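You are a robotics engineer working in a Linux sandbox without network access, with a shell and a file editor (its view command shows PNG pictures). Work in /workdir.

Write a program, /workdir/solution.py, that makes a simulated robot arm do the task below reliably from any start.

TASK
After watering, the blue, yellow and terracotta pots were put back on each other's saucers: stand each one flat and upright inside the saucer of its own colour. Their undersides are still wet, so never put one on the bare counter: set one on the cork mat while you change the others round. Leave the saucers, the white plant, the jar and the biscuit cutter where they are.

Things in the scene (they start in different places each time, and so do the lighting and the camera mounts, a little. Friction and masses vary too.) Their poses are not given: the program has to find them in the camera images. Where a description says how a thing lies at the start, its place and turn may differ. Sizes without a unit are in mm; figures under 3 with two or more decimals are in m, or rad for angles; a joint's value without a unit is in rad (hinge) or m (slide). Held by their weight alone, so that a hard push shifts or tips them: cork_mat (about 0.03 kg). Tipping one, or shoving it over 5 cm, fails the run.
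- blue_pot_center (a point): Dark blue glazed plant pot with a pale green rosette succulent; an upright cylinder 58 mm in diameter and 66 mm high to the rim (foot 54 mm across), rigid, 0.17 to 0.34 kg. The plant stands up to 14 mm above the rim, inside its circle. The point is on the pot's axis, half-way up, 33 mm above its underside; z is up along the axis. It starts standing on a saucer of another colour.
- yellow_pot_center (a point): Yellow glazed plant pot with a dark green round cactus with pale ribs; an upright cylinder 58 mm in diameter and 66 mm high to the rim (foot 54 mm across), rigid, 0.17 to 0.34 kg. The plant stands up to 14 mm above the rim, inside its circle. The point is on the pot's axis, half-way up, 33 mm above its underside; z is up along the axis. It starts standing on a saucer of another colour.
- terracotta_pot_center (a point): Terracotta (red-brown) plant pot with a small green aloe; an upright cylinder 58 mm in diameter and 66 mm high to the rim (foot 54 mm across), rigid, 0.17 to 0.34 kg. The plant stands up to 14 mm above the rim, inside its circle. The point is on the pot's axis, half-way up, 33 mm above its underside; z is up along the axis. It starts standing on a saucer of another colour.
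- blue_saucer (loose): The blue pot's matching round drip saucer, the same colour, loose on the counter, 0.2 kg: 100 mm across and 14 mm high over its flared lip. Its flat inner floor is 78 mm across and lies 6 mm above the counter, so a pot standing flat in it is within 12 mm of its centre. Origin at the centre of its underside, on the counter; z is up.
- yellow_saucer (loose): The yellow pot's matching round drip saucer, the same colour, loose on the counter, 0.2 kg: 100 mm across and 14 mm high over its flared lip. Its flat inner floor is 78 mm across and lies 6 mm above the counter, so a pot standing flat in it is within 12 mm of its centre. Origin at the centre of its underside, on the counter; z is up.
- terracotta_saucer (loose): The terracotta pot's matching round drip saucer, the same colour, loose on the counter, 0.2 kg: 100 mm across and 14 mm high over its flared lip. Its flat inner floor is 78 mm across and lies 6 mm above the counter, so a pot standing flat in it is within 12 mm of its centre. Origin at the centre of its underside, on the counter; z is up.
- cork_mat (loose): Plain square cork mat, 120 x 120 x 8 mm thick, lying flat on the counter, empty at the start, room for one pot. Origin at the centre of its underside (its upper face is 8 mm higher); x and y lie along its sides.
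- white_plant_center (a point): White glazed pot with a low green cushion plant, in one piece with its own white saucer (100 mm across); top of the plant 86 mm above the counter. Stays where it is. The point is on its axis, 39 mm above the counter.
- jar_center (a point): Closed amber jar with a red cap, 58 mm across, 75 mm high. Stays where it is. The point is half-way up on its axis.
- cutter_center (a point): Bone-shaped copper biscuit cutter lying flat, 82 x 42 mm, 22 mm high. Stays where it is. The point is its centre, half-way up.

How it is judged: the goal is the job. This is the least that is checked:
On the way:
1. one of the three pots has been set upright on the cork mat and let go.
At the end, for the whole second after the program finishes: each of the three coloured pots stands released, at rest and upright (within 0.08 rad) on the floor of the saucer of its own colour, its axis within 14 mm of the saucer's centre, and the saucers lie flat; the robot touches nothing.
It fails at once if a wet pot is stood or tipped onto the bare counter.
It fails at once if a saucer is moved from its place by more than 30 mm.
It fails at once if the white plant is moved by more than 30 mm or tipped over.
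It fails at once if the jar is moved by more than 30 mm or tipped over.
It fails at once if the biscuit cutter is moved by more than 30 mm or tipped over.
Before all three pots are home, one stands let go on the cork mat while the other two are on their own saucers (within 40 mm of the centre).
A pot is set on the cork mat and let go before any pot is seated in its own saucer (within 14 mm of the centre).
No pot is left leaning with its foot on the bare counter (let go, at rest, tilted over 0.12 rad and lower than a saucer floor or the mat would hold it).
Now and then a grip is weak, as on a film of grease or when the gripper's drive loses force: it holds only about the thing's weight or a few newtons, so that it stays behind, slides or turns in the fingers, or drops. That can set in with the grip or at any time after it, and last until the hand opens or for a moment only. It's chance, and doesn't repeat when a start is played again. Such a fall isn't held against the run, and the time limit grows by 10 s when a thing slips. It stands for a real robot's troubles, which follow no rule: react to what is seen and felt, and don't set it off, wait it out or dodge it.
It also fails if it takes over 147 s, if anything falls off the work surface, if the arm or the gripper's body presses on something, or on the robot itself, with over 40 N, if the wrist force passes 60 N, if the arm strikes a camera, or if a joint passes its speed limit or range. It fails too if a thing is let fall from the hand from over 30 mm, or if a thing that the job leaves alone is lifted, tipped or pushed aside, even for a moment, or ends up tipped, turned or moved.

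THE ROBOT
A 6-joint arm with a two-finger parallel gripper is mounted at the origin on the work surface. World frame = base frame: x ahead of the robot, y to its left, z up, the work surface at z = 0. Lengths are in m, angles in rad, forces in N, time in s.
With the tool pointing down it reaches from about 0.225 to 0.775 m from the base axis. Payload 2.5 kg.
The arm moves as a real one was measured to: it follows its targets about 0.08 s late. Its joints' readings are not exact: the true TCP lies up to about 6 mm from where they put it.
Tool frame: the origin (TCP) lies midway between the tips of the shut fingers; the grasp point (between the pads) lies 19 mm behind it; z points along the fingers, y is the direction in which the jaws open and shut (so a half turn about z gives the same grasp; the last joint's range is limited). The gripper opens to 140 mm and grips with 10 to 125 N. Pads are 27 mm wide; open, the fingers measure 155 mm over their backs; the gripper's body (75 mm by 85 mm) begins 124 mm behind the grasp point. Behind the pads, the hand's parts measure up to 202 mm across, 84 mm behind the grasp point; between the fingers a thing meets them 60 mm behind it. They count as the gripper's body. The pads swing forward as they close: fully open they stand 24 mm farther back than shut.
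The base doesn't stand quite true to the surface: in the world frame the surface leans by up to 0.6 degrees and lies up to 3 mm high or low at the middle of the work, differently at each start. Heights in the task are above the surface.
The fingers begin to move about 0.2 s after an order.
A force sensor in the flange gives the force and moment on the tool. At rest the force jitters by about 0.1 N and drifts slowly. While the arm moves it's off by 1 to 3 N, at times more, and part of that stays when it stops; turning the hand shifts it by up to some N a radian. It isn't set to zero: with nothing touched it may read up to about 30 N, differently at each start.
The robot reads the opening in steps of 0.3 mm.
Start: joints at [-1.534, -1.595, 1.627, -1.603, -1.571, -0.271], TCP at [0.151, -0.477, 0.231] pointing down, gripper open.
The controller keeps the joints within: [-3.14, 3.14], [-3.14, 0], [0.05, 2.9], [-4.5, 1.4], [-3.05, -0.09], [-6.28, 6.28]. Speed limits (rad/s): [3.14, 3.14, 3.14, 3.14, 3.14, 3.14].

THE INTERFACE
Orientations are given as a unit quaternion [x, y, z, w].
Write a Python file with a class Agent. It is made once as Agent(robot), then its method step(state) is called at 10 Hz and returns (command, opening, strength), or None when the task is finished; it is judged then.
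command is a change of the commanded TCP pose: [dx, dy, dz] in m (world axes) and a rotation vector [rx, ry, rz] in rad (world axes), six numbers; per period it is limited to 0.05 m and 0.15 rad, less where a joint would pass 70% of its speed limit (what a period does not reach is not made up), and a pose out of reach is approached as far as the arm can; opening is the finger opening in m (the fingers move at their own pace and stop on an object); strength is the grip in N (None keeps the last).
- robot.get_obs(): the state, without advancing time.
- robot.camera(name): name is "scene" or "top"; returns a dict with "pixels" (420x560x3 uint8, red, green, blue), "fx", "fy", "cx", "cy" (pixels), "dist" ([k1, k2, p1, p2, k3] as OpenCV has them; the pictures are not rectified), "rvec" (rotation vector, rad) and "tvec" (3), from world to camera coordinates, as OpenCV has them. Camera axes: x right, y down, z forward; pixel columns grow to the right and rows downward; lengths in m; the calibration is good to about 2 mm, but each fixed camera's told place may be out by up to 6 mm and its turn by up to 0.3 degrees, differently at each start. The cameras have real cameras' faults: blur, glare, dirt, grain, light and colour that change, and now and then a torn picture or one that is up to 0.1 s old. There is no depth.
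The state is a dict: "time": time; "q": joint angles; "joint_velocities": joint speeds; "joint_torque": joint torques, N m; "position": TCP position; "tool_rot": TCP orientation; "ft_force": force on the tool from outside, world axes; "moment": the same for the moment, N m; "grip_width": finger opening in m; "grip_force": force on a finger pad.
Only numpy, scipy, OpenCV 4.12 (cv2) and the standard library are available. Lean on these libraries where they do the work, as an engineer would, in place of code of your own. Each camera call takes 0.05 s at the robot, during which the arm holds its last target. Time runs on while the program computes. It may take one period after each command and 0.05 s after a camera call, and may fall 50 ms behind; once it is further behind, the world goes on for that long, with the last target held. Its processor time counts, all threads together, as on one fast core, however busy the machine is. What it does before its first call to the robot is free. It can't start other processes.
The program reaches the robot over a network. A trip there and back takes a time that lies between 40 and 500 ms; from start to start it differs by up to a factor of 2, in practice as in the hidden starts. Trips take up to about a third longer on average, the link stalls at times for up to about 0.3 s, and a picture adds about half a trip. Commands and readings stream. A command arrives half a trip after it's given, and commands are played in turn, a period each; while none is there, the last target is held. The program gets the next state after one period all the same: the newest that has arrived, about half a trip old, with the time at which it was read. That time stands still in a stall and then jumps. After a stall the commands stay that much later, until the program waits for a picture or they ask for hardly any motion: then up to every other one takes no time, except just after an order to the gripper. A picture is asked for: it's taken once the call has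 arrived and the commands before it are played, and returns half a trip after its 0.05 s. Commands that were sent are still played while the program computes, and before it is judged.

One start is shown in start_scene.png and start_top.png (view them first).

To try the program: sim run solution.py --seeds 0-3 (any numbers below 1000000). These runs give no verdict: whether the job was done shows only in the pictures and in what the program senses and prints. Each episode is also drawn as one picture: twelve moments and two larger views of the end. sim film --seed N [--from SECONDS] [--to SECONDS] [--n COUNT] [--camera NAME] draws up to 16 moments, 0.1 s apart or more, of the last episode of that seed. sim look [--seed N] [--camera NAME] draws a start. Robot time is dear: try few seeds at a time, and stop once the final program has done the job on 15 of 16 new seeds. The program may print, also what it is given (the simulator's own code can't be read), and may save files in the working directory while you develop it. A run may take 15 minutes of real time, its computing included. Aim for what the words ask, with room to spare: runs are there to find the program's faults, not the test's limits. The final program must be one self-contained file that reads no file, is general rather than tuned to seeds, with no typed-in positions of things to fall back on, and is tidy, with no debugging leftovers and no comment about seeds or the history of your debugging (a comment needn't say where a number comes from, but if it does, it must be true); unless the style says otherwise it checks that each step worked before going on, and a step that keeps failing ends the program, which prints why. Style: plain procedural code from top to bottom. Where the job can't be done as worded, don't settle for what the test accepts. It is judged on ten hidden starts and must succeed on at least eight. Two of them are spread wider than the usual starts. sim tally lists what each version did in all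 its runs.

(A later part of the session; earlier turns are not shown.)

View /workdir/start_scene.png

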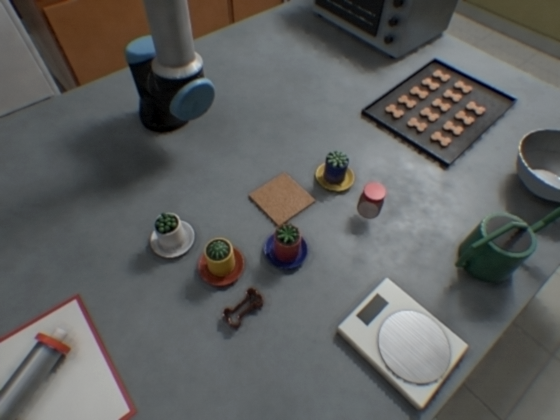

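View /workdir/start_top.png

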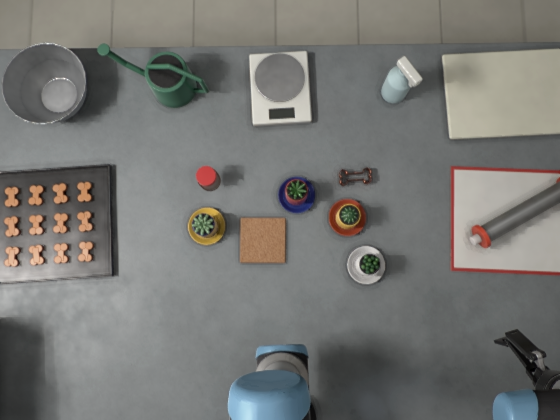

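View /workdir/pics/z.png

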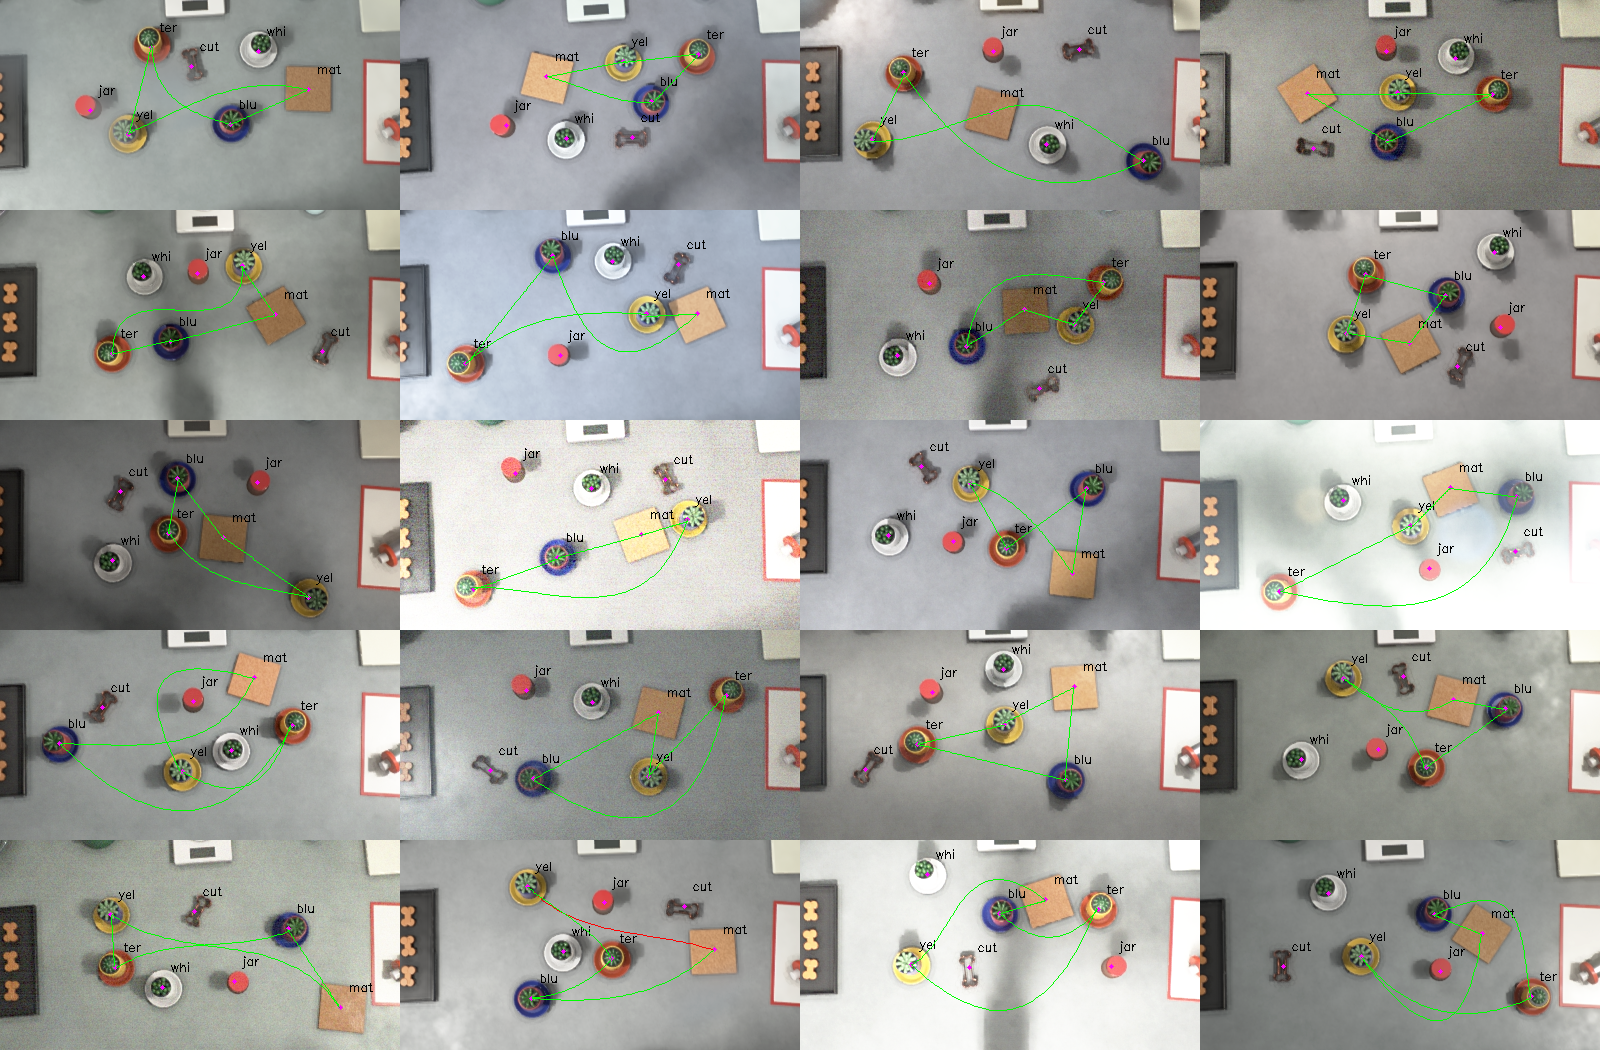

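```bash
cd /workdir; cat solution.py wrap.py > dev.py; sim run dev.py --seeds 1
cat > plot.py <<'E'
import pickle,sys,numpy as np
log,pics=pickle.load(open(sys.argv[1],'rb'))
a,b=float(sys.argv[2]),float(sys.argv[3])
for st,pose,op,names in log:
    if a<=st['time']<=b: print('%.2f'%st['time'],(st['position']*1000).round(1),'cz %.1f'%(pose[2]*1000),'F',st['ft_force'].round(1),'M',st['moment'].round(2),'w %.1f/%.0f g %.1f'%(st['grip_width']*1000,op*1000,st['grip_force']),names[-2:])
E
```

```text
seed 1: ran (72.55 s, 2.28 s of it while the program computed)
  peaks (forces smoothed over 0.04 s; joint_speed as a share of its limit): {'wrist_N': 17.42, 'joint_speed': 0.47}
  printed:
    /workdir/data/run_1799217053_8758.pkl
    tip [-4.76  3.39 -0.1 ] 0.75
    tip [ 1.33  1.44 -0.72] 0.99
    namespace(fixed={'blue': array([ 0.53684884, -0.13835448]), 'yellow': array([ 0.6471344 , -0.06724666]), 'terracotta': array([ 0.66109593, -0.26684614]), 'mat': array([0.61245379, 0.13955195]), 'white plant': array([0.4425, 0.09  ]), 'jar': array([0.4775, 0.2525]), 'cutter': array([ 0.4375, -0.075 ])}, under={'blue': 'yellow', 'yellow': 'terracotta', 'terracotta': 'blue'}, mat_turn=np.float64(1.3107595663845297), level=np.float64(0.004225873635162483), pots={'blue': array([ 0.64985741, -0.07115794]), 'yellow': array([ 0.66548792, -0.26167419]), 'terracotta': array([ 0.53249986, -0.14020479])})
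    plan [-0.11 -0.11  0.1 ]
    touch True 0.0003
    19 s: blue pot stands on mat, 4.7 mm from the centre of mat [ 0.1 -4.7] 0.0041
    plan [-0.24 -0.24  0.1 ]
    touch True 0.0001
    37 s: yellow pot stands on yellow, 3.2 mm from the centre of yellow [ 1.1 -2.9] 0.0037
    plan [-0.26 -0.26  0.1 ]
    touch True -0.0004
    53 s: terracotta pot stands on terracotta, 0.5 mm from the centre of terracotta [ 0.4 -0.3] 0.0044
    plan [0.09 0.09 0.1 ]
    touch True 0.0009
    70 s: blue pot stands on blue, 1.6 mm from the centre of blue [ 1.5 -0.4] 0.0044
    all three pots stand in their own saucers
seed 1 drawn, picture: /workdir/pics/film_22_1.png
1 run
```

View /workdir/pics/film_22_1.png

```bash
cd /workdir; python3 plot.py data/run_1799217053_8758.pkl 22 37
cat > tipv.py <<'E'
import pickle,cv2,numpy as np,sys,solution as S
from types import SimpleNamespace as N
r=[]
for f in sys.argv[1:]:
    log,pics=pickle.load(open(f,'rb'))
    class R:
        i=6
        def camera(s,n): s.i+=1; return pics[s.i-1][2]
    st=[l[0] for l in log if l[0]['time']==pics[6][0]][0]
    for v in S.take_views(N(robot=R(),shifts=np.zeros((2,2)))):
        s=S.fingertip_shift(v,st)
        uv=S.project(v,st['position'])[0]+(0 if s is None else s)
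        p=cv2.resize(cv2.getRectSubPix((v.rgb[:,:,::-1]*160).clip(0,255).astype('uint8'),(61,61),tuple(uv)),(305,305),interpolation=cv2.INTER_CUBIC); cv2.circle(p,(152,152),2,(0,0,255),-1); r.append(p)
while len(r)%4: r.append(r[0]*0)
cv2.imwrite('pics/z.png',np.vstack([np.hstack(r[i:i+4]) for i in range(0,len(r),4)]))
E
python3 tipv.py data/run_1799217053_8758.pkl
```

View /workdir/pics/z.png

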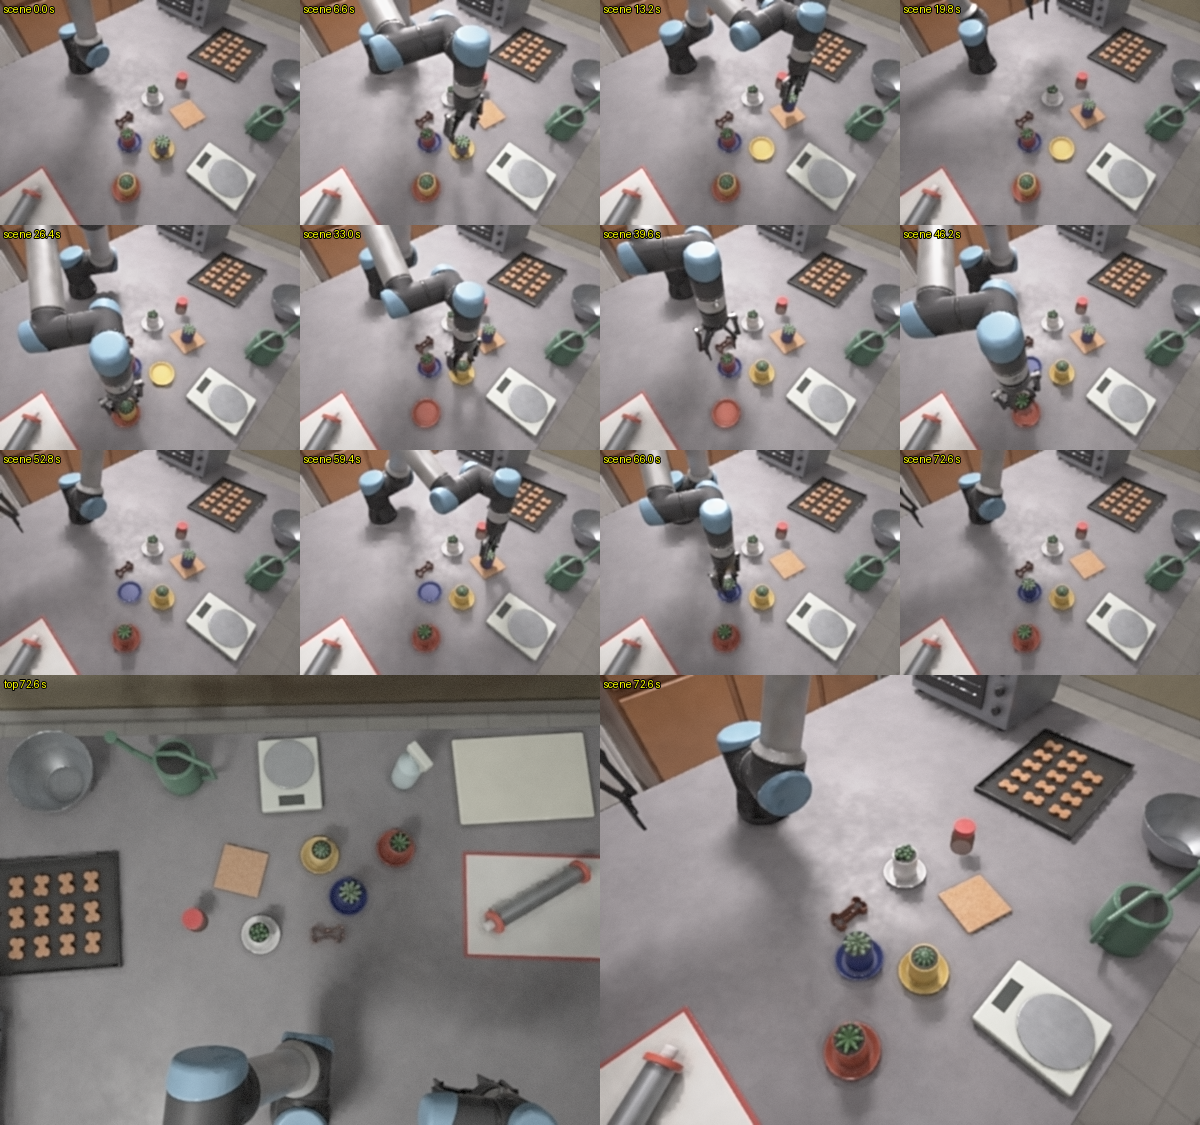

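```text
22.00 [491.5 230.  146.6] cz 140.4 F [  3.7 -12.1  -8. ] M [ 0.06  0.02 -0.15] w 88.1/88 g 0.0 ['pick_up', 'travel']
22.11 [521.9 198.4 143.7] cz 137.9 F [  5.4 -10.9  -7.8] M [ 0.06  0.02 -0.15] w 88.1/88 g 0.0 ['pick_up', 'travel']
22.21 [547.6 167.2 141.1] cz 135.4 F [  5.3 -11.4  -7.2] M [ 0.05  0.02 -0.15] w 88.1/88 g 0.0 ['pick_up', 'travel']
22.30 [569.  137.1 138.8] cz 133.0 F [  5.6 -11.9  -6.7] M [ 0.05  0.02 -0.14] w 88.1/88 g 0.0 ['pick_up', 'travel']
22.41 [591.8  99.7 136.1] cz 130.6 F [  4.4 -12.8  -8.2] M [ 0.05  0.02 -0.14] w 88.1/88 g 0.0 ['pick_up', 'travel']
22.51 [610.2  63.7 133.6] cz 128.2 F [  4.1 -14.1  -6.3] M [ 0.04  0.01 -0.15] w 88.1/88 g 0.0 ['pick_up', 'travel']
22.60 [624.8  29.7 131.4] cz 125.9 F [  5.  -10.8  -6.7] M [ 0.04  0.03 -0.14] w 88.1/88 g 0.0 ['pick_up', 'travel']
22.71 [639.3 -11.7 128.9] cz 123.7 F [  3.7 -13.5  -7.2] M [ 0.04  0.02 -0.13] w 88.1/88 g 0.0 ['pick_up', 'travel']
22.81 [650.1 -50.7 126.6] cz 121.5 F [  4.8 -12.   -7. ] M [ 0.03  0.02 -0.15] w 88.1/88 g 0.0 ['pick_up', 'travel']
22.90 [657.7 -87.  124.5] cz 119.3 F [  5.8 -12.5  -6.6] M [ 0.02  0.01 -0.14] w 88.1/88 g 0.0 ['pick_up', 'travel']
23.01 [ 663.9 -130.3  122.1] cz 117.3 F [  6.  -11.7  -6.1] M [ 0.02  0.02 -0.13] w 88.1/88 g 0.0 ['pick_up', 'travel']
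23.10 [ 667.  -167.2  120.1] cz 115.9 F [  3.1 -12.2 -10. ] M [-0.06  0.02 -0.14] w 88.1/88 g 0.0 ['pick_up', 'travel']
23.21 [ 667.9 -208.2  117.8] cz 115.2 F [  6.  -14.7  -7.4] M [-0.26  0.03 -0.14] w 88.1/88 g 0.0 ['pick_up', 'travel']
23.31 [ 666.8 -237.7  116.1] cz 115.0 F [  4.2 -15.2  -7. ] M [-0.37  0.08 -0.13] w 88.1/88 g 0.0 ['pick_up', 'travel']
23.41 [ 665.7 -254.8  115.2] cz 115.0 F [  4.1 -14.2  -6.8] M [-0.3   0.08 -0.12] w 88.1/88 g 0.0 ['travel', 'settle']
23.51 [ 665.4 -261.   114.9] cz 115.0 F [  4.3 -13.1  -7.4] M [-0.1   0.07 -0.14] w 88.1/88 g 0.0 ['travel', 'settle']
23.61 [ 665.4 -261.9  114.9] cz 114.4 F [  4.2 -11.8  -7.5] M [ 0.01  0.07 -0.12] w 88.1/88 g 0.0 ['pick_up', 'descend']
23.71 [ 665.4 -261.8  114.9] cz 112.2 F [  4.6 -11.9  -7.4] M [ 0.01  0.07 -0.13] w 88.1/88 g 0.0 ['pick_up', 'descend']
23.81 [ 665.4 -261.8  114.5] cz 107.6 F [  4.4 -12.6  -7.1] M [ 0.01  0.07 -0.13] w 88.1/88 g 0.0 ['pick_up', 'descend']
23.91 [ 665.5 -261.8  112.7] cz 101.3 F [  4.  -12.1  -7.1] M [ 0.02  0.07 -0.14] w 88.1/88 g 0.0 ['pick_up', 'descend']
24.00 [ 665.5 -261.8  109.1] cz 94.5 F [  4.4 -11.5  -6.8] M [ 0.01  0.07 -0.15] w 88.1/88 g 0.0 ['pick_up', 'descend']
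24.11 [ 665.5 -261.8  103. ] cz 87.7 F [  4.  -12.3  -6.6] M [ 0.01  0.06 -0.14] w 88.1/88 g 0.0 ['pick_up', 'descend']
24.21 [ 665.5 -261.8   96.3] cz 80.9 F [  4.1 -12.9  -6.9] M [ 0.02  0.08 -0.14] w 88.1/88 g 0.0 ['pick_up', 'descend']
24.30 [ 665.4 -261.8   90. ] cz 74.0 F [  4.6 -13.1  -6.9] M [ 0.02  0.07 -0.15] w 88.1/88 g 0.0 ['pick_up', 'descend']
24.41 [ 665.4 -261.8   82.6] cz 67.2 F [  4.2 -12.3  -7.7] M [ 0.01  0.07 -0.14] w 88.1/88 g 0.0 ['pick_up', 'descend']
24.51 [ 665.4 -261.8   75.7] cz 60.4 F [  5.2 -12.5  -7.5] M [ 0.01  0.06 -0.13] w 88.1/88 g 0.0 ['pick_up', 'descend']
24.60 [ 665.4 -261.8   69.5] cz 53.5 F [  3.9 -12.8  -7.3] M [ 0.    0.07 -0.14] w 88.1/88 g 0.0 ['pick_up', 'descend']
24.70 [ 665.5 -261.8   62.7] cz 46.7 F [  4.1 -11.4  -7.1] M [ 0.01  0.06 -0.13] w 88.1/88 g 0.0 ['pick_up', 'descend']
24.81 [ 665.4 -261.7   55.3] cz 40.5 F [  5.  -12.4  -7.1] M [ 0.01  0.06 -0.14] w 88.1/88 g 0.0 ['pick_up', 'descend']
24.90 [ 665.4 -261.8   49. ] cz 35.9 F [  4.8 -12.4  -7.8] M [ 0.01  0.06 -0.13] w 88.1/88 g 0.0 ['pick_up', 'descend']
25.00 [ 665.4 -261.8   42.6] cz 33.6 F [  5.1 -12.8  -7.3] M [ 0.01  0.05 -0.14] w 88.1/88 g 0.0 ['pick_up', 'descend']
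25.10 [ 665.4 -261.8   37.5] cz 33.1 F [  5.4 -12.3  -6.9] M [ 0.    0.05 -0.13] w 88.1/88 g 0.0 ['pick_up', 'descend']
25.21 [ 665.4 -261.7   34.2] cz 33.1 F [  4.1 -12.3  -6.4] M [-0.    0.05 -0.13] w 88.1/88 g 0.0 ['pick_up', 'descend']
25.30 [ 665.4 -261.7   33.2] cz 33.1 F [  4.4 -12.1  -6.7] M [ 0.01  0.05 -0.13] w 88.1/88 g 0.0 ['pick_up', 'descend']
25.41 [ 665.4 -261.8   33. ] cz 33.1 F [  4.2 -12.2  -7.1] M [ 0.01  0.06 -0.14] w 88.1/88 g 0.0 ['pick_up', 'descend']
25.51 [ 665.4 -261.7   33.1] cz 33.1 F [  4.5 -11.9  -6.9] M [ 0.01  0.06 -0.13] w 88.1/0 g 0.0 ['pick_up', 'set_fingers']
25.60 [ 665.4 -261.8   33.1] cz 33.1 F [  4.2 -12.   -6.7] M [ 0.01  0.06 -0.14] w 88.1/0 g 0.0 ['pick_up', 'set_fingers']
25.71 [ 665.4 -261.8   33. ] cz 33.1 F [  4.5 -12.   -6.9] M [ 0.02  0.06 -0.13] w 88.1/0 g 0.0 ['pick_up', 'set_fingers']
25.80 [ 665.4 -261.8   33.1] cz 33.1 F [  4.3 -12.1  -7. ] M [ 0.01  0.06 -0.14] w 80.1/0 g 0.0 ['pick_up', 'set_fingers']
25.91 [ 665.5 -262.    33.2] cz 33.1 F [  3.3 -12.7  -8. ] M [-0.2   0.22 -0.13] w 57.0/0 g 20.4 ['pick_up', 'set_fingers']
26.01 [ 665.5 -261.9   33.3] cz 33.1 F [  4.5 -12.4  -6. ] M [-0.25  0.07 -0.13] w 57.0/0 g 20.7 ['pick_up', 'hold']
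26.11 [ 665.5 -261.9   33.3] cz 33.1 F [  4.5 -12.7  -5.8] M [-0.26  0.06 -0.12] w 57.0/0 g 20.7 ['pick_up', 'hold']
26.20 [ 665.5 -261.9   33.2] cz 33.8 F [  4.5 -12.5  -5.8] M [-0.26  0.07 -0.12] w 57.0/0 g 20.7 ['pick_up', 'move_vertically']
26.31 [ 665.5 -261.9   33.3] cz 37.0 F [  4.9 -12.9  -6.7] M [-0.31 -0.   -0.12] w 57.0/0 g 20.6 ['pick_up', 'move_vertically']
26.40 [ 665.3 -261.7   33.5] cz 43.3 F [  4.3 -12.3 -11.1] M [ 0.02  0.07 -0.14] w 57.0/0 g 20.4 ['pick_up', 'move_vertically']
26.51 [ 665.1 -261.6   35.9] cz 51.9 F [  3.9 -12.3 -12. ] M [ 0.01  0.07 -0.14] w 57.0/0 g 20.4 ['pick_up', 'move_vertically']
26.60 [ 665.1 -261.6   40.7] cz 61.3 F [  4.3 -11.8 -11.4] M [ 0.    0.05 -0.13] w 57.0/0 g 20.4 ['pick_up', 'move_vertically']
26.71 [ 665.2 -261.6   49.3] cz 70.8 F [  3.1 -12.5 -10.4] M [ 0.01  0.07 -0.14] w 57.0/0 g 20.4 ['pick_up', 'move_vertically']
26.80 [ 665.2 -261.6   57.7] cz 80.2 F [  3.5 -13.4 -10.1] M [ 0.01  0.07 -0.14] w 57.0/0 g 20.4 ['pick_up', 'move_vertically']
26.80 [ 665.2 -261.6   57.7] cz 88.8 F [  3.5 -13.4 -10.1] M [ 0.01  0.07 -0.14] w 57.0/0 g 20.4 ['pick_up', 'move_vertically']
26.99 [ 665.5 -261.8   70.6] cz 95.1 F [  4.1 -12.2 -10.7] M [-0.01  0.05 -0.14] w 57.0/0 g 20.4 ['pick_up', 'move_vertically']
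27.11 [ 665.1 -261.5   76.5] cz 98.3 F [  3.7 -13.8 -11. ] M [ 0.01  0.08 -0.15] w 57.0/0 g 20.4 ['pick_up', 'move_vertically']
27.21 [ 665.3 -261.7   85.5] cz 99.1 F [  4.6 -12.7 -10.4] M [ 0.02  0.08 -0.14] w 57.0/0 g 20.4 ['pick_up', 'move_vertically']
27.30 [ 665.3 -261.7   92.1] cz 99.1 F [  3.8 -12.6 -10.4] M [ 0.03  0.09 -0.15] w 57.0/0 g 20.4 ['pick_up', 'settle']
27.41 [ 665.3 -261.7   96.9] cz 99.1 F [  4.  -12.  -10.2] M [ 0.02  0.09 -0.14] w 57.0/0 g 20.4 ['pick_up', 'settle']
27.50 [ 665.3 -261.7   98.4] cz 99.1 F [  3.7 -13.  -10.7] M [ 0.01  0.08 -0.15] w 57.0/0 g 20.4 ['pick_up', 'settle']
27.61 [ 665.3 -261.7   98.7] cz 99.1 F [  4.1 -12.7 -10.7] M [ 0.01  0.07 -0.15] w 57.0/0 g 20.4 ['pick_up', 'hold']
27.71 [ 665.3 -261.7   98.7] cz 99.1 F [  4.1 -12.7 -10.7] M [ 0.01  0.07 -0.15] w 57.0/0 g 20.4 ['pick_up', 'hold']
27.80 [ 665.2 -261.6   98.7] cz 99.1 F [  4.  -12.7 -11. ] M [ 0.01  0.08 -0.14] w 57.0/0 g 20.4 ['move_pot', 'carry']
27.91 [ 665.3 -261.6   98.7] cz 99.1 F [  3.9 -12.9 -10.7] M [-0.04  0.06 -0.15] w 57.0/0 g 20.4 ['move_pot', 'carry']
28.01 [ 665.1 -260.5   98.7] cz 99.1 F [  4.7 -14.   -9.9] M [-0.16  0.04 -0.15] w 57.0/0 g 20.4 ['move_pot', 'carry']
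28.11 [ 664.7 -255.7   98.6] cz 99.1 F [  5.  -13.6 -10.1] M [-0.22  0.03 -0.15] w 57.0/0 g 20.4 ['move_pot', 'carry']
28.20 [ 663.8 -246.1   98.6] cz 99.1 F [  4.5 -13.  -10.8] M [-0.12  0.03 -0.14] w 57.0/0 g 20.4 ['move_pot', 'carry']
28.31 [ 662.3 -228.9   98.6] cz 99.1 F [  4.2 -13.6 -10.3] M [-0.08  0.06 -0.15] w 57.0/0 g 20.4 ['move_pot', 'carry']
28.40 [ 660.9 -211.6   98.7] cz 99.1 F [  4.2 -13.3 -10.6] M [ 0.    0.06 -0.14] w 57.0/0 g 20.4 ['move_pot', 'carry']
28.50 [ 659.1 -192.2   98.7] cz 99.1 F [  5.9 -12.8  -9.7] M [ 0.01  0.08 -0.15] w 57.0/0 g 20.4 ['move_pot', 'carry']
28.61 [ 657.3 -171.1   98.7] cz 99.1 F [  4.2 -13.5 -10.2] M [ 0.01  0.08 -0.14] w 57.0/0 g 20.4 ['move_pot', 'carry']
28.70 [ 655.7 -153.3   98.7] cz 99.1 F [  3.9 -13.6 -11.3] M [ 0.02  0.07 -0.15] w 57.0/0 g 20.4 ['move_pot', 'carry']
28.80 [ 654.  -133.9   98.7] cz 99.1 F [  4.5 -11.7  -9.9] M [ 0.01  0.07 -0.14] w 57.0/0 g 20.4 ['move_pot', 'carry']
28.91 [ 652.1 -112.9   98.8] cz 99.1 F [  4.3 -13.3 -10.4] M [ 0.07  0.09 -0.14] w 57.0/0 g 20.4 ['move_pot', 'carry']
29.01 [650.4 -94.6  98.7] cz 99.1 F [  5.3 -11.3  -9.9] M [ 0.18  0.08 -0.15] w 57.0/0 g 20.4 ['move_pot', 'carry']
29.10 [649.2 -81.1  98.8] cz 99.1 F [  4.5 -11.8 -11.7] M [ 0.17  0.1  -0.14] w 57.0/0 g 20.4 ['move_pot', 'carry']
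29.21 [648.3 -71.4  98.8] cz 99.1 F [  3.4 -11.5 -11.2] M [ 0.21  0.09 -0.15] w 57.0/0 g 20.4 ['carry', 'settle']
29.30 [648.  -68.2  98.8] cz 99.1 F [  3.2 -12.3 -10.4] M [ 0.09  0.07 -0.14] w 57.0/0 g 20.4 ['carry', 'settle']
29.40 [648.  -67.5  98.8] cz 98.7 F [  3.5 -12.9 -10.3] M [ 0.03  0.07 -0.15] w 57.0/0 g 20.4 ['set_down', 'descend']
29.50 [647.9 -67.5  98.7] cz 97.4 F [  3.6 -13.  -10.1] M [ 0.01  0.07 -0.15] w 57.0/0 g 20.4 ['set_down', 'descend']
29.61 [648.  -67.6  98.5] cz 94.8 F [  4.  -13.1  -9.8] M [ 0.01  0.07 -0.16] w 57.0/0 g 20.4 ['set_down', 'descend']
29.71 [648.  -67.6  97.5] cz 91.2 F [  4.4 -13.1  -9.7] M [ 0.01  0.07 -0.15] w 57.0/0 g 20.4 ['set_down', 'descend']
29.80 [648.  -67.6  95.6] cz 87.3 F [  3.8 -13.  -10.7] M [ 0.02  0.08 -0.15] w 57.0/0 g 20.4 ['set_down', 'descend']
29.90 [648.  -67.6  92.4] cz 83.3 F [  4.6 -12.5 -10.7] M [ 0.03  0.08 -0.13] w 57.0/0 g 20.4 ['set_down', 'descend']
30.00 [648.  -67.6  88.6] cz 79.4 F [  4.6 -12.5 -10.3] M [ 0.01  0.06 -0.15] w 57.0/0 g 20.4 ['set_down', 'descend']
30.10 [647.9 -67.6  84.6] cz 75.5 F [  3.5 -12.1 -10. ] M [ 0.02  0.06 -0.15] w 57.0/0 g 20.4 ['set_down', 'descend']
30.20 [647.9 -67.6  80.7] cz 71.5 F [  4.1 -12.  -10.9] M [ 0.02  0.07 -0.14] w 57.0/0 g 20.4 ['set_down', 'descend']
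30.31 [647.9 -67.6  76.4] cz 67.6 F [  3.7 -12.4 -10.2] M [ 0.02  0.07 -0.14] w 57.0/0 g 20.4 ['set_down', 'descend']
30.40 [648.  -67.6  72.8] cz 63.7 F [  5.  -11.5 -10.4] M [ 0.02  0.06 -0.13] w 57.0/0 g 20.4 ['set_down', 'descend']
30.51 [647.9 -67.5  68.6] cz 59.7 F [  4.7 -12.5 -10.2] M [ 0.02  0.06 -0.14] w 57.0/0 g 20.4 ['set_down', 'descend']
30.60 [647.9 -67.6  65. ] cz 55.8 F [  4.8 -12.3 -10. ] M [ 0.01  0.06 -0.14] w 57.0/0 g 20.4 ['set_down', 'descend']
30.71 [647.9 -67.6  60.7] cz 51.9 F [  3.6 -12.3  -9.6] M [ 0.02  0.07 -0.14] w 57.0/0 g 20.4 ['set_down', 'descend']
30.81 [647.9 -67.6  56.8] cz 47.9 F [  3.9 -13.7  -9. ] M [ 0.01  0.05 -0.15] w 57.0/0 g 20.4 ['set_down', 'descend']
30.90 [647.9 -67.6  53.2] cz 44.3 F [  4.1 -13.  -10.1] M [ 0.02  0.06 -0.15] w 57.0/0 g 20.4 ['set_down', 'descend']
31.01 [647.9 -67.6  48.9] cz 41.7 F [  4.1 -12.9 -10.6] M [ 0.02  0.06 -0.14] w 57.0/0 g 20.4 ['set_down', 'descend']
31.11 [647.9 -67.5  45.2] cz 40.4 F [  4.3 -12.1 -10.6] M [ 0.01  0.05 -0.13] w 57.0/0 g 20.4 ['set_down', 'descend']
31.21 [647.9 -67.6  42.2] cz 40.1 F [  3.9 -12.1 -10.4] M [ 0.01  0.05 -0.15] w 57.0/0 g 20.4 ['set_down', 'descend']
31.31 [647.9 -67.6  40.5] cz 40.1 F [  4.  -13.2 -10.4] M [ 0.02  0.05 -0.16] w 57.0/0 g 20.4 ['set_down', 'descend']
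31.41 [647.9 -67.6  39.8] cz 40.1 F [  4.3 -13.3  -9.9] M [ 0.01  0.06 -0.15] w 57.0/0 g 20.4 ['set_down', 'descend']
31.50 [647.9 -67.6  39.7] cz 40.1 F [  3.8 -13.3  -9.7] M [ 0.    0.06 -0.15] w 57.0/0 g 20.4 ['set_down', 'descend']
31.61 [647.9 -67.6  39.7] cz 40.0 F [  3.8 -13.4  -9.7] M [ 0.01  0.06 -0.15] w 57.0/0 g 20.4 ['set_down', 'descend']
31.71 [647.9 -67.6  39.7] cz 39.7 F [  4.  -13.1 -10. ] M [ 0.01  0.06 -0.15] w 57.0/0 g 20.4 ['set_down', 'descend']
31.81 [647.9 -67.6  39.7] cz 39.2 F [  3.7 -13.1 -10.1] M [ 0.02  0.06 -0.16] w 57.0/0 g 20.4 ['set_down', 'descend']
31.91 [647.9 -67.6  39.5] cz 38.5 F [  3.9 -12.6 -10. ] M [ 0.01  0.06 -0.16] w 57.0/0 g 20.4 ['set_down', 'descend']
32.01 [647.9 -67.6  39.1] cz 37.7 F [  3.9 -12.7  -9.8] M [ 0.01  0.06 -0.14] w 57.0/0 g 20.4 ['set_down', 'descend']
32.10 [647.9 -67.6  38.5] cz 37.0 F [  3.8 -12.7 -10.5] M [ 0.01  0.07 -0.14] w 57.0/0 g 20.4 ['set_down', 'descend']
32.21 [647.9 -67.5  37.7] cz 36.2 F [  3.5 -12.9 -10. ] M [ 0.01  0.06 -0.15] w 57.0/0 g 20.4 ['set_down', 'descend']
32.31 [647.9 -67.6  36.9] cz 35.4 F [  3.8 -12.7  -9.6] M [ 0.01  0.06 -0.14] w 57.0/0 g 20.4 ['set_down', 'descend']
32.40 [647.9 -67.6  36.2] cz 34.6 F [  3.9 -12.5 -10.1] M [ 0.02  0.06 -0.14] w 57.0/0 g 20.4 ['set_down', 'descend']
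32.50 [647.9 -67.6  35.4] cz 33.9 F [  3.5 -12.3  -9.8] M [ 0.01  0.06 -0.15] w 57.0/0 g 20.4 ['set_down', 'descend']
32.61 [647.9 -67.6  34.6] cz 33.1 F [  3.6 -12.9  -9.8] M [ 0.01  0.05 -0.15] w 57.0/0 g 20.4 ['set_down', 'descend']
32.71 [647.9 -67.6  33.8] cz 32.3 F [  3.4 -12.7  -9.5] M [ 0.01  0.06 -0.14] w 57.0/0 g 20.4 ['set_down', 'descend']
32.79 [647.9 -67.6  33.2] cz 33.2 F [  2.  -12.5  -4.4] M [ 0.07  0.52 -0.14] w 57.0/0 g 20.9 ['set_down', 'descend']
32.91 [648.4 -67.7  33. ] cz 33.2 F [  2.2 -12.2   1. ] M [ 0.28  0.69 -0.13] w 57.0/0 g 21.2 ['set_down', 'hold']
33.01 [648.3 -67.6  33.2] cz 33.2 F [  4.2 -12.6  -7.4] M [ 0.05 -0.11 -0.16] w 57.0/0 g 20.6 ['set_down', 'hold']
33.11 [648.2 -67.6  33.2] cz 33.2 F [  4.3 -12.9  -7.3] M [ 0.02 -0.11 -0.16] w 57.0/88 g 20.6 ['move_pot', 'set_fingers']
33.20 [648.2 -67.6  33.2] cz 33.2 F [  4.3 -13.1  -7.2] M [ 0.03 -0.13 -0.16] w 57.0/88 g 20.6 ['move_pot', 'set_fingers']
33.30 [648.2 -67.6  33.2] cz 33.2 F [  4.3 -12.8  -7.2] M [ 0.02 -0.12 -0.17] w 57.0/88 g 20.6 ['move_pot', 'set_fingers']
33.41 [648.1 -67.6  33.1] cz 33.2 F [  3.7 -13.1  -6.7] M [ 0.01  0.07 -0.15] w 65.1/88 g 0.0 ['move_pot', 'set_fingers']
33.51 [648.1 -67.7  33.2] cz 34.6 F [  3.6 -12.9  -6.9] M [ 0.02  0.07 -0.15] w 87.3/88 g 0.0 ['step_aside', 'move_vertically']
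33.61 [648.1 -67.6  33.2] cz 40.2 F [  3.3 -12.9  -7.1] M [ 0.01  0.06 -0.15] w 88.1/88 g 0.0 ['step_aside', 'move_vertically']
33.71 [648.1 -67.6  34.2] cz 51.6 F [  4.6 -12.   -8.1] M [ 0.02  0.05 -0.14] w 88.1/88 g 0.0 ['step_aside', 'move_vertically']
33.80 [648.  -67.6  37.8] cz 67.1 F [  4.  -12.6  -8.3] M [ 0.01  0.05 -0.15] w 88.1/88 g 0.0 ['step_aside', 'move_vertically']
33.90 [648.  -67.6  46.7] cz 84.1 F [  4.  -13.1  -8.2] M [ 0.02  0.06 -0.15] w 88.1/88 g 0.0 ['step_aside', 'move_vertically']
34.01 [648.1 -67.6  61.8] cz 101.1 F [  4.1 -13.4  -8.6] M [ 0.02  0.07 -0.14] w 88.1/88 g 0.0 ['step_aside', 'move_vertically']
34.10 [648.2 -67.7  76.9] cz 116.6 F [  3.2 -12.7  -8.4] M [ 0.02  0.06 -0.15] w 88.1/88 g 0.0 ['step_aside', 'move_vertically']
34.21 [648.3 -67.7  95.3] cz 127.9 F [  3.5 -13.6  -7.6] M [ 0.02  0.08 -0.15] w 88.1/88 g 0.0 ['step_aside', 'move_vertically']
34.31 [648.3 -67.7 111.3] cz 133.6 F [  2.9 -13.3  -7.2] M [ 0.02  0.07 -0.15] w 88.1/88 g 0.0 ['step_aside', 'move_vertically']
34.41 [648.3 -67.7 124.1] cz 135.0 F [  2.9 -12.2  -7.6] M [ 0.03  0.09 -0.14] w 88.1/88 g 0.0 ['step_aside', 'move_vertically']
34.50 [648.3 -67.7 131.3] cz 135.2 F [  4.7 -12.3  -7.1] M [ 0.03  0.08 -0.14] w 88.1/88 g 0.0 ['step_aside', 'travel']
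34.60 [648.3 -67.8 134.5] cz 135.9 F [  4.3 -12.3  -6.9] M [ 0.05  0.04 -0.14] w 88.1/88 g 0.0 ['step_aside', 'travel']
34.70 [647.3 -69.5 135.2] cz 137.3 F [  4.6 -12.   -7.4] M [ 0.15 -0.02 -0.14] w 88.1/88 g 0.0 ['step_aside', 'travel']
34.81 [642.4 -78.5 135.6] cz 139.4 F [  4.8 -10.1  -7.7] M [ 0.33 -0.1  -0.14] w 88.1/88 g 0.0 ['step_aside', 'travel']
34.90 [632.9 -95.8 136.7] cz 141.6 F [  6.4 -13.3  -7.9] M [ 0.18 -0.09 -0.13] w 88.1/88 g 0.0 ['step_aside', 'travel']
35.00 [ 616.4 -123.3  138.5] cz 143.9 F [  4.7 -13.9  -6.5] M [ 0.07 -0.04 -0.14] w 88.1/88 g 0.0 ['step_aside', 'travel']
35.11 [ 593.  -157.6  140.9] cz 146.3 F [  5.2 -13.1  -6.5] M [ 0.    0.01 -0.14] w 88.1/88 g 0.0 ['step_aside', 'travel']
35.21 [ 568.3 -188.6  143.2] cz 148.7 F [  4.3 -13.4  -7.7] M [-0.02  0.01 -0.13] w 88.1/88 g 0.0 ['step_aside', 'travel']
35.30 [ 543.8 -215.5  145.3] cz 151.1 F [  5.5 -12.8  -7.6] M [-0.03  0.02 -0.14] w 88.1/88 g 0.0 ['step_aside', 'travel']
35.40 [ 515.2 -242.8  147.7] cz 153.6 F [  5.3 -11.2  -7.3] M [-0.04  0.02 -0.15] w 88.1/88 g 0.0 ['step_aside', 'travel']
35.51 [ 482.  -270.   150.4] cz 156.2 F [  6.2 -14.6  -5.9] M [-0.03  0.02 -0.14] w 88.1/88 g 0.0 ['step_aside', 'travel']
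35.60 [ 452.2 -290.8  152.7] cz 158.9 F [  4.5 -13.6  -6.1] M [-0.04  0.03 -0.13] w 88.1/88 g 0.0 ['step_aside', 'travel']
35.71 [ 415.2 -312.5  155.5] cz 161.6 F [  5.2 -14.6  -5.8] M [-0.05  0.02 -0.14] w 88.1/88 g 0.0 ['step_aside', 'travel']
35.80 [ 382.5 -328.2  157.9] cz 164.4 F [  5.8 -12.1  -6.9] M [-0.06  0.03 -0.13] w 88.1/88 g 0.0 ['step_aside', 'travel']
35.91 [ 342.4 -343.5  160.8] cz 167.3 F [  4.  -12.4  -5.7] M [-0.06  0.03 -0.14] w 88.1/88 g 0.0 ['step_aside', 'travel']
36.00 [ 307.6 -353.5  163.4] cz 170.3 F [  3.1 -13.7  -6.7] M [-0.06  0.05 -0.14] w 88.1/88 g 0.0 ['step_aside', 'travel']
36.11 [ 265.4 -361.4  166.5] cz 173.4 F [  3.8 -15.1  -7.7] M [-0.07  0.05 -0.15] w 88.1/88 g 0.0 ['step_aside', 'travel']
36.21 [ 226.  -364.8  169.5] cz 176.4 F [  4.5 -13.8  -9.3] M [-0.08  0.05 -0.15] w 88.1/88 g 0.0 ['step_aside', 'travel']
36.31 [ 186.5 -364.3  172.6] cz 178.6 F [  5.  -13.9  -8.7] M [-0.08  0.14 -0.14] w 88.1/88 g 0.0 ['step_aside', 'travel']
36.40 [ 152.4 -360.6  175.3] cz 179.7 F [  3.5 -14.7  -6.7] M [-0.04  0.3  -0.14] w 88.1/88 g 0.0 ['step_aside', 'travel']
36.51 [ 120.8 -354.1  178. ] cz 180.0 F [  1.5 -12.9  -6.9] M [ 0.04  0.45 -0.14] w 88.1/88 g 0.0 ['step_aside', 'travel']
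36.61 [ 103.9 -349.4  179.4] cz 180.0 F [  1.4 -11.9  -6.6] M [ 0.07  0.35 -0.13] w 88.1/88 g 0.0 ['travel', 'settle']
36.71 [  97.5 -347.4  180. ] cz 180.0 F [  3.8 -12.7  -6.5] M [ 0.03  0.2  -0.14] w 88.1/88 g 0.0 ['travel', 'settle']
36.81 [  96.3 -347.   180.1] cz 179.5 F [  4.4 -12.9  -7.4] M [ 0.    0.1  -0.14] w 88.1/88 g 0.0 ['pick_up', 'travel']
tip [-4.76  3.39 -0.1 ] 0.75
tip [ 1.33  1.44 -0.72] 0.99
```

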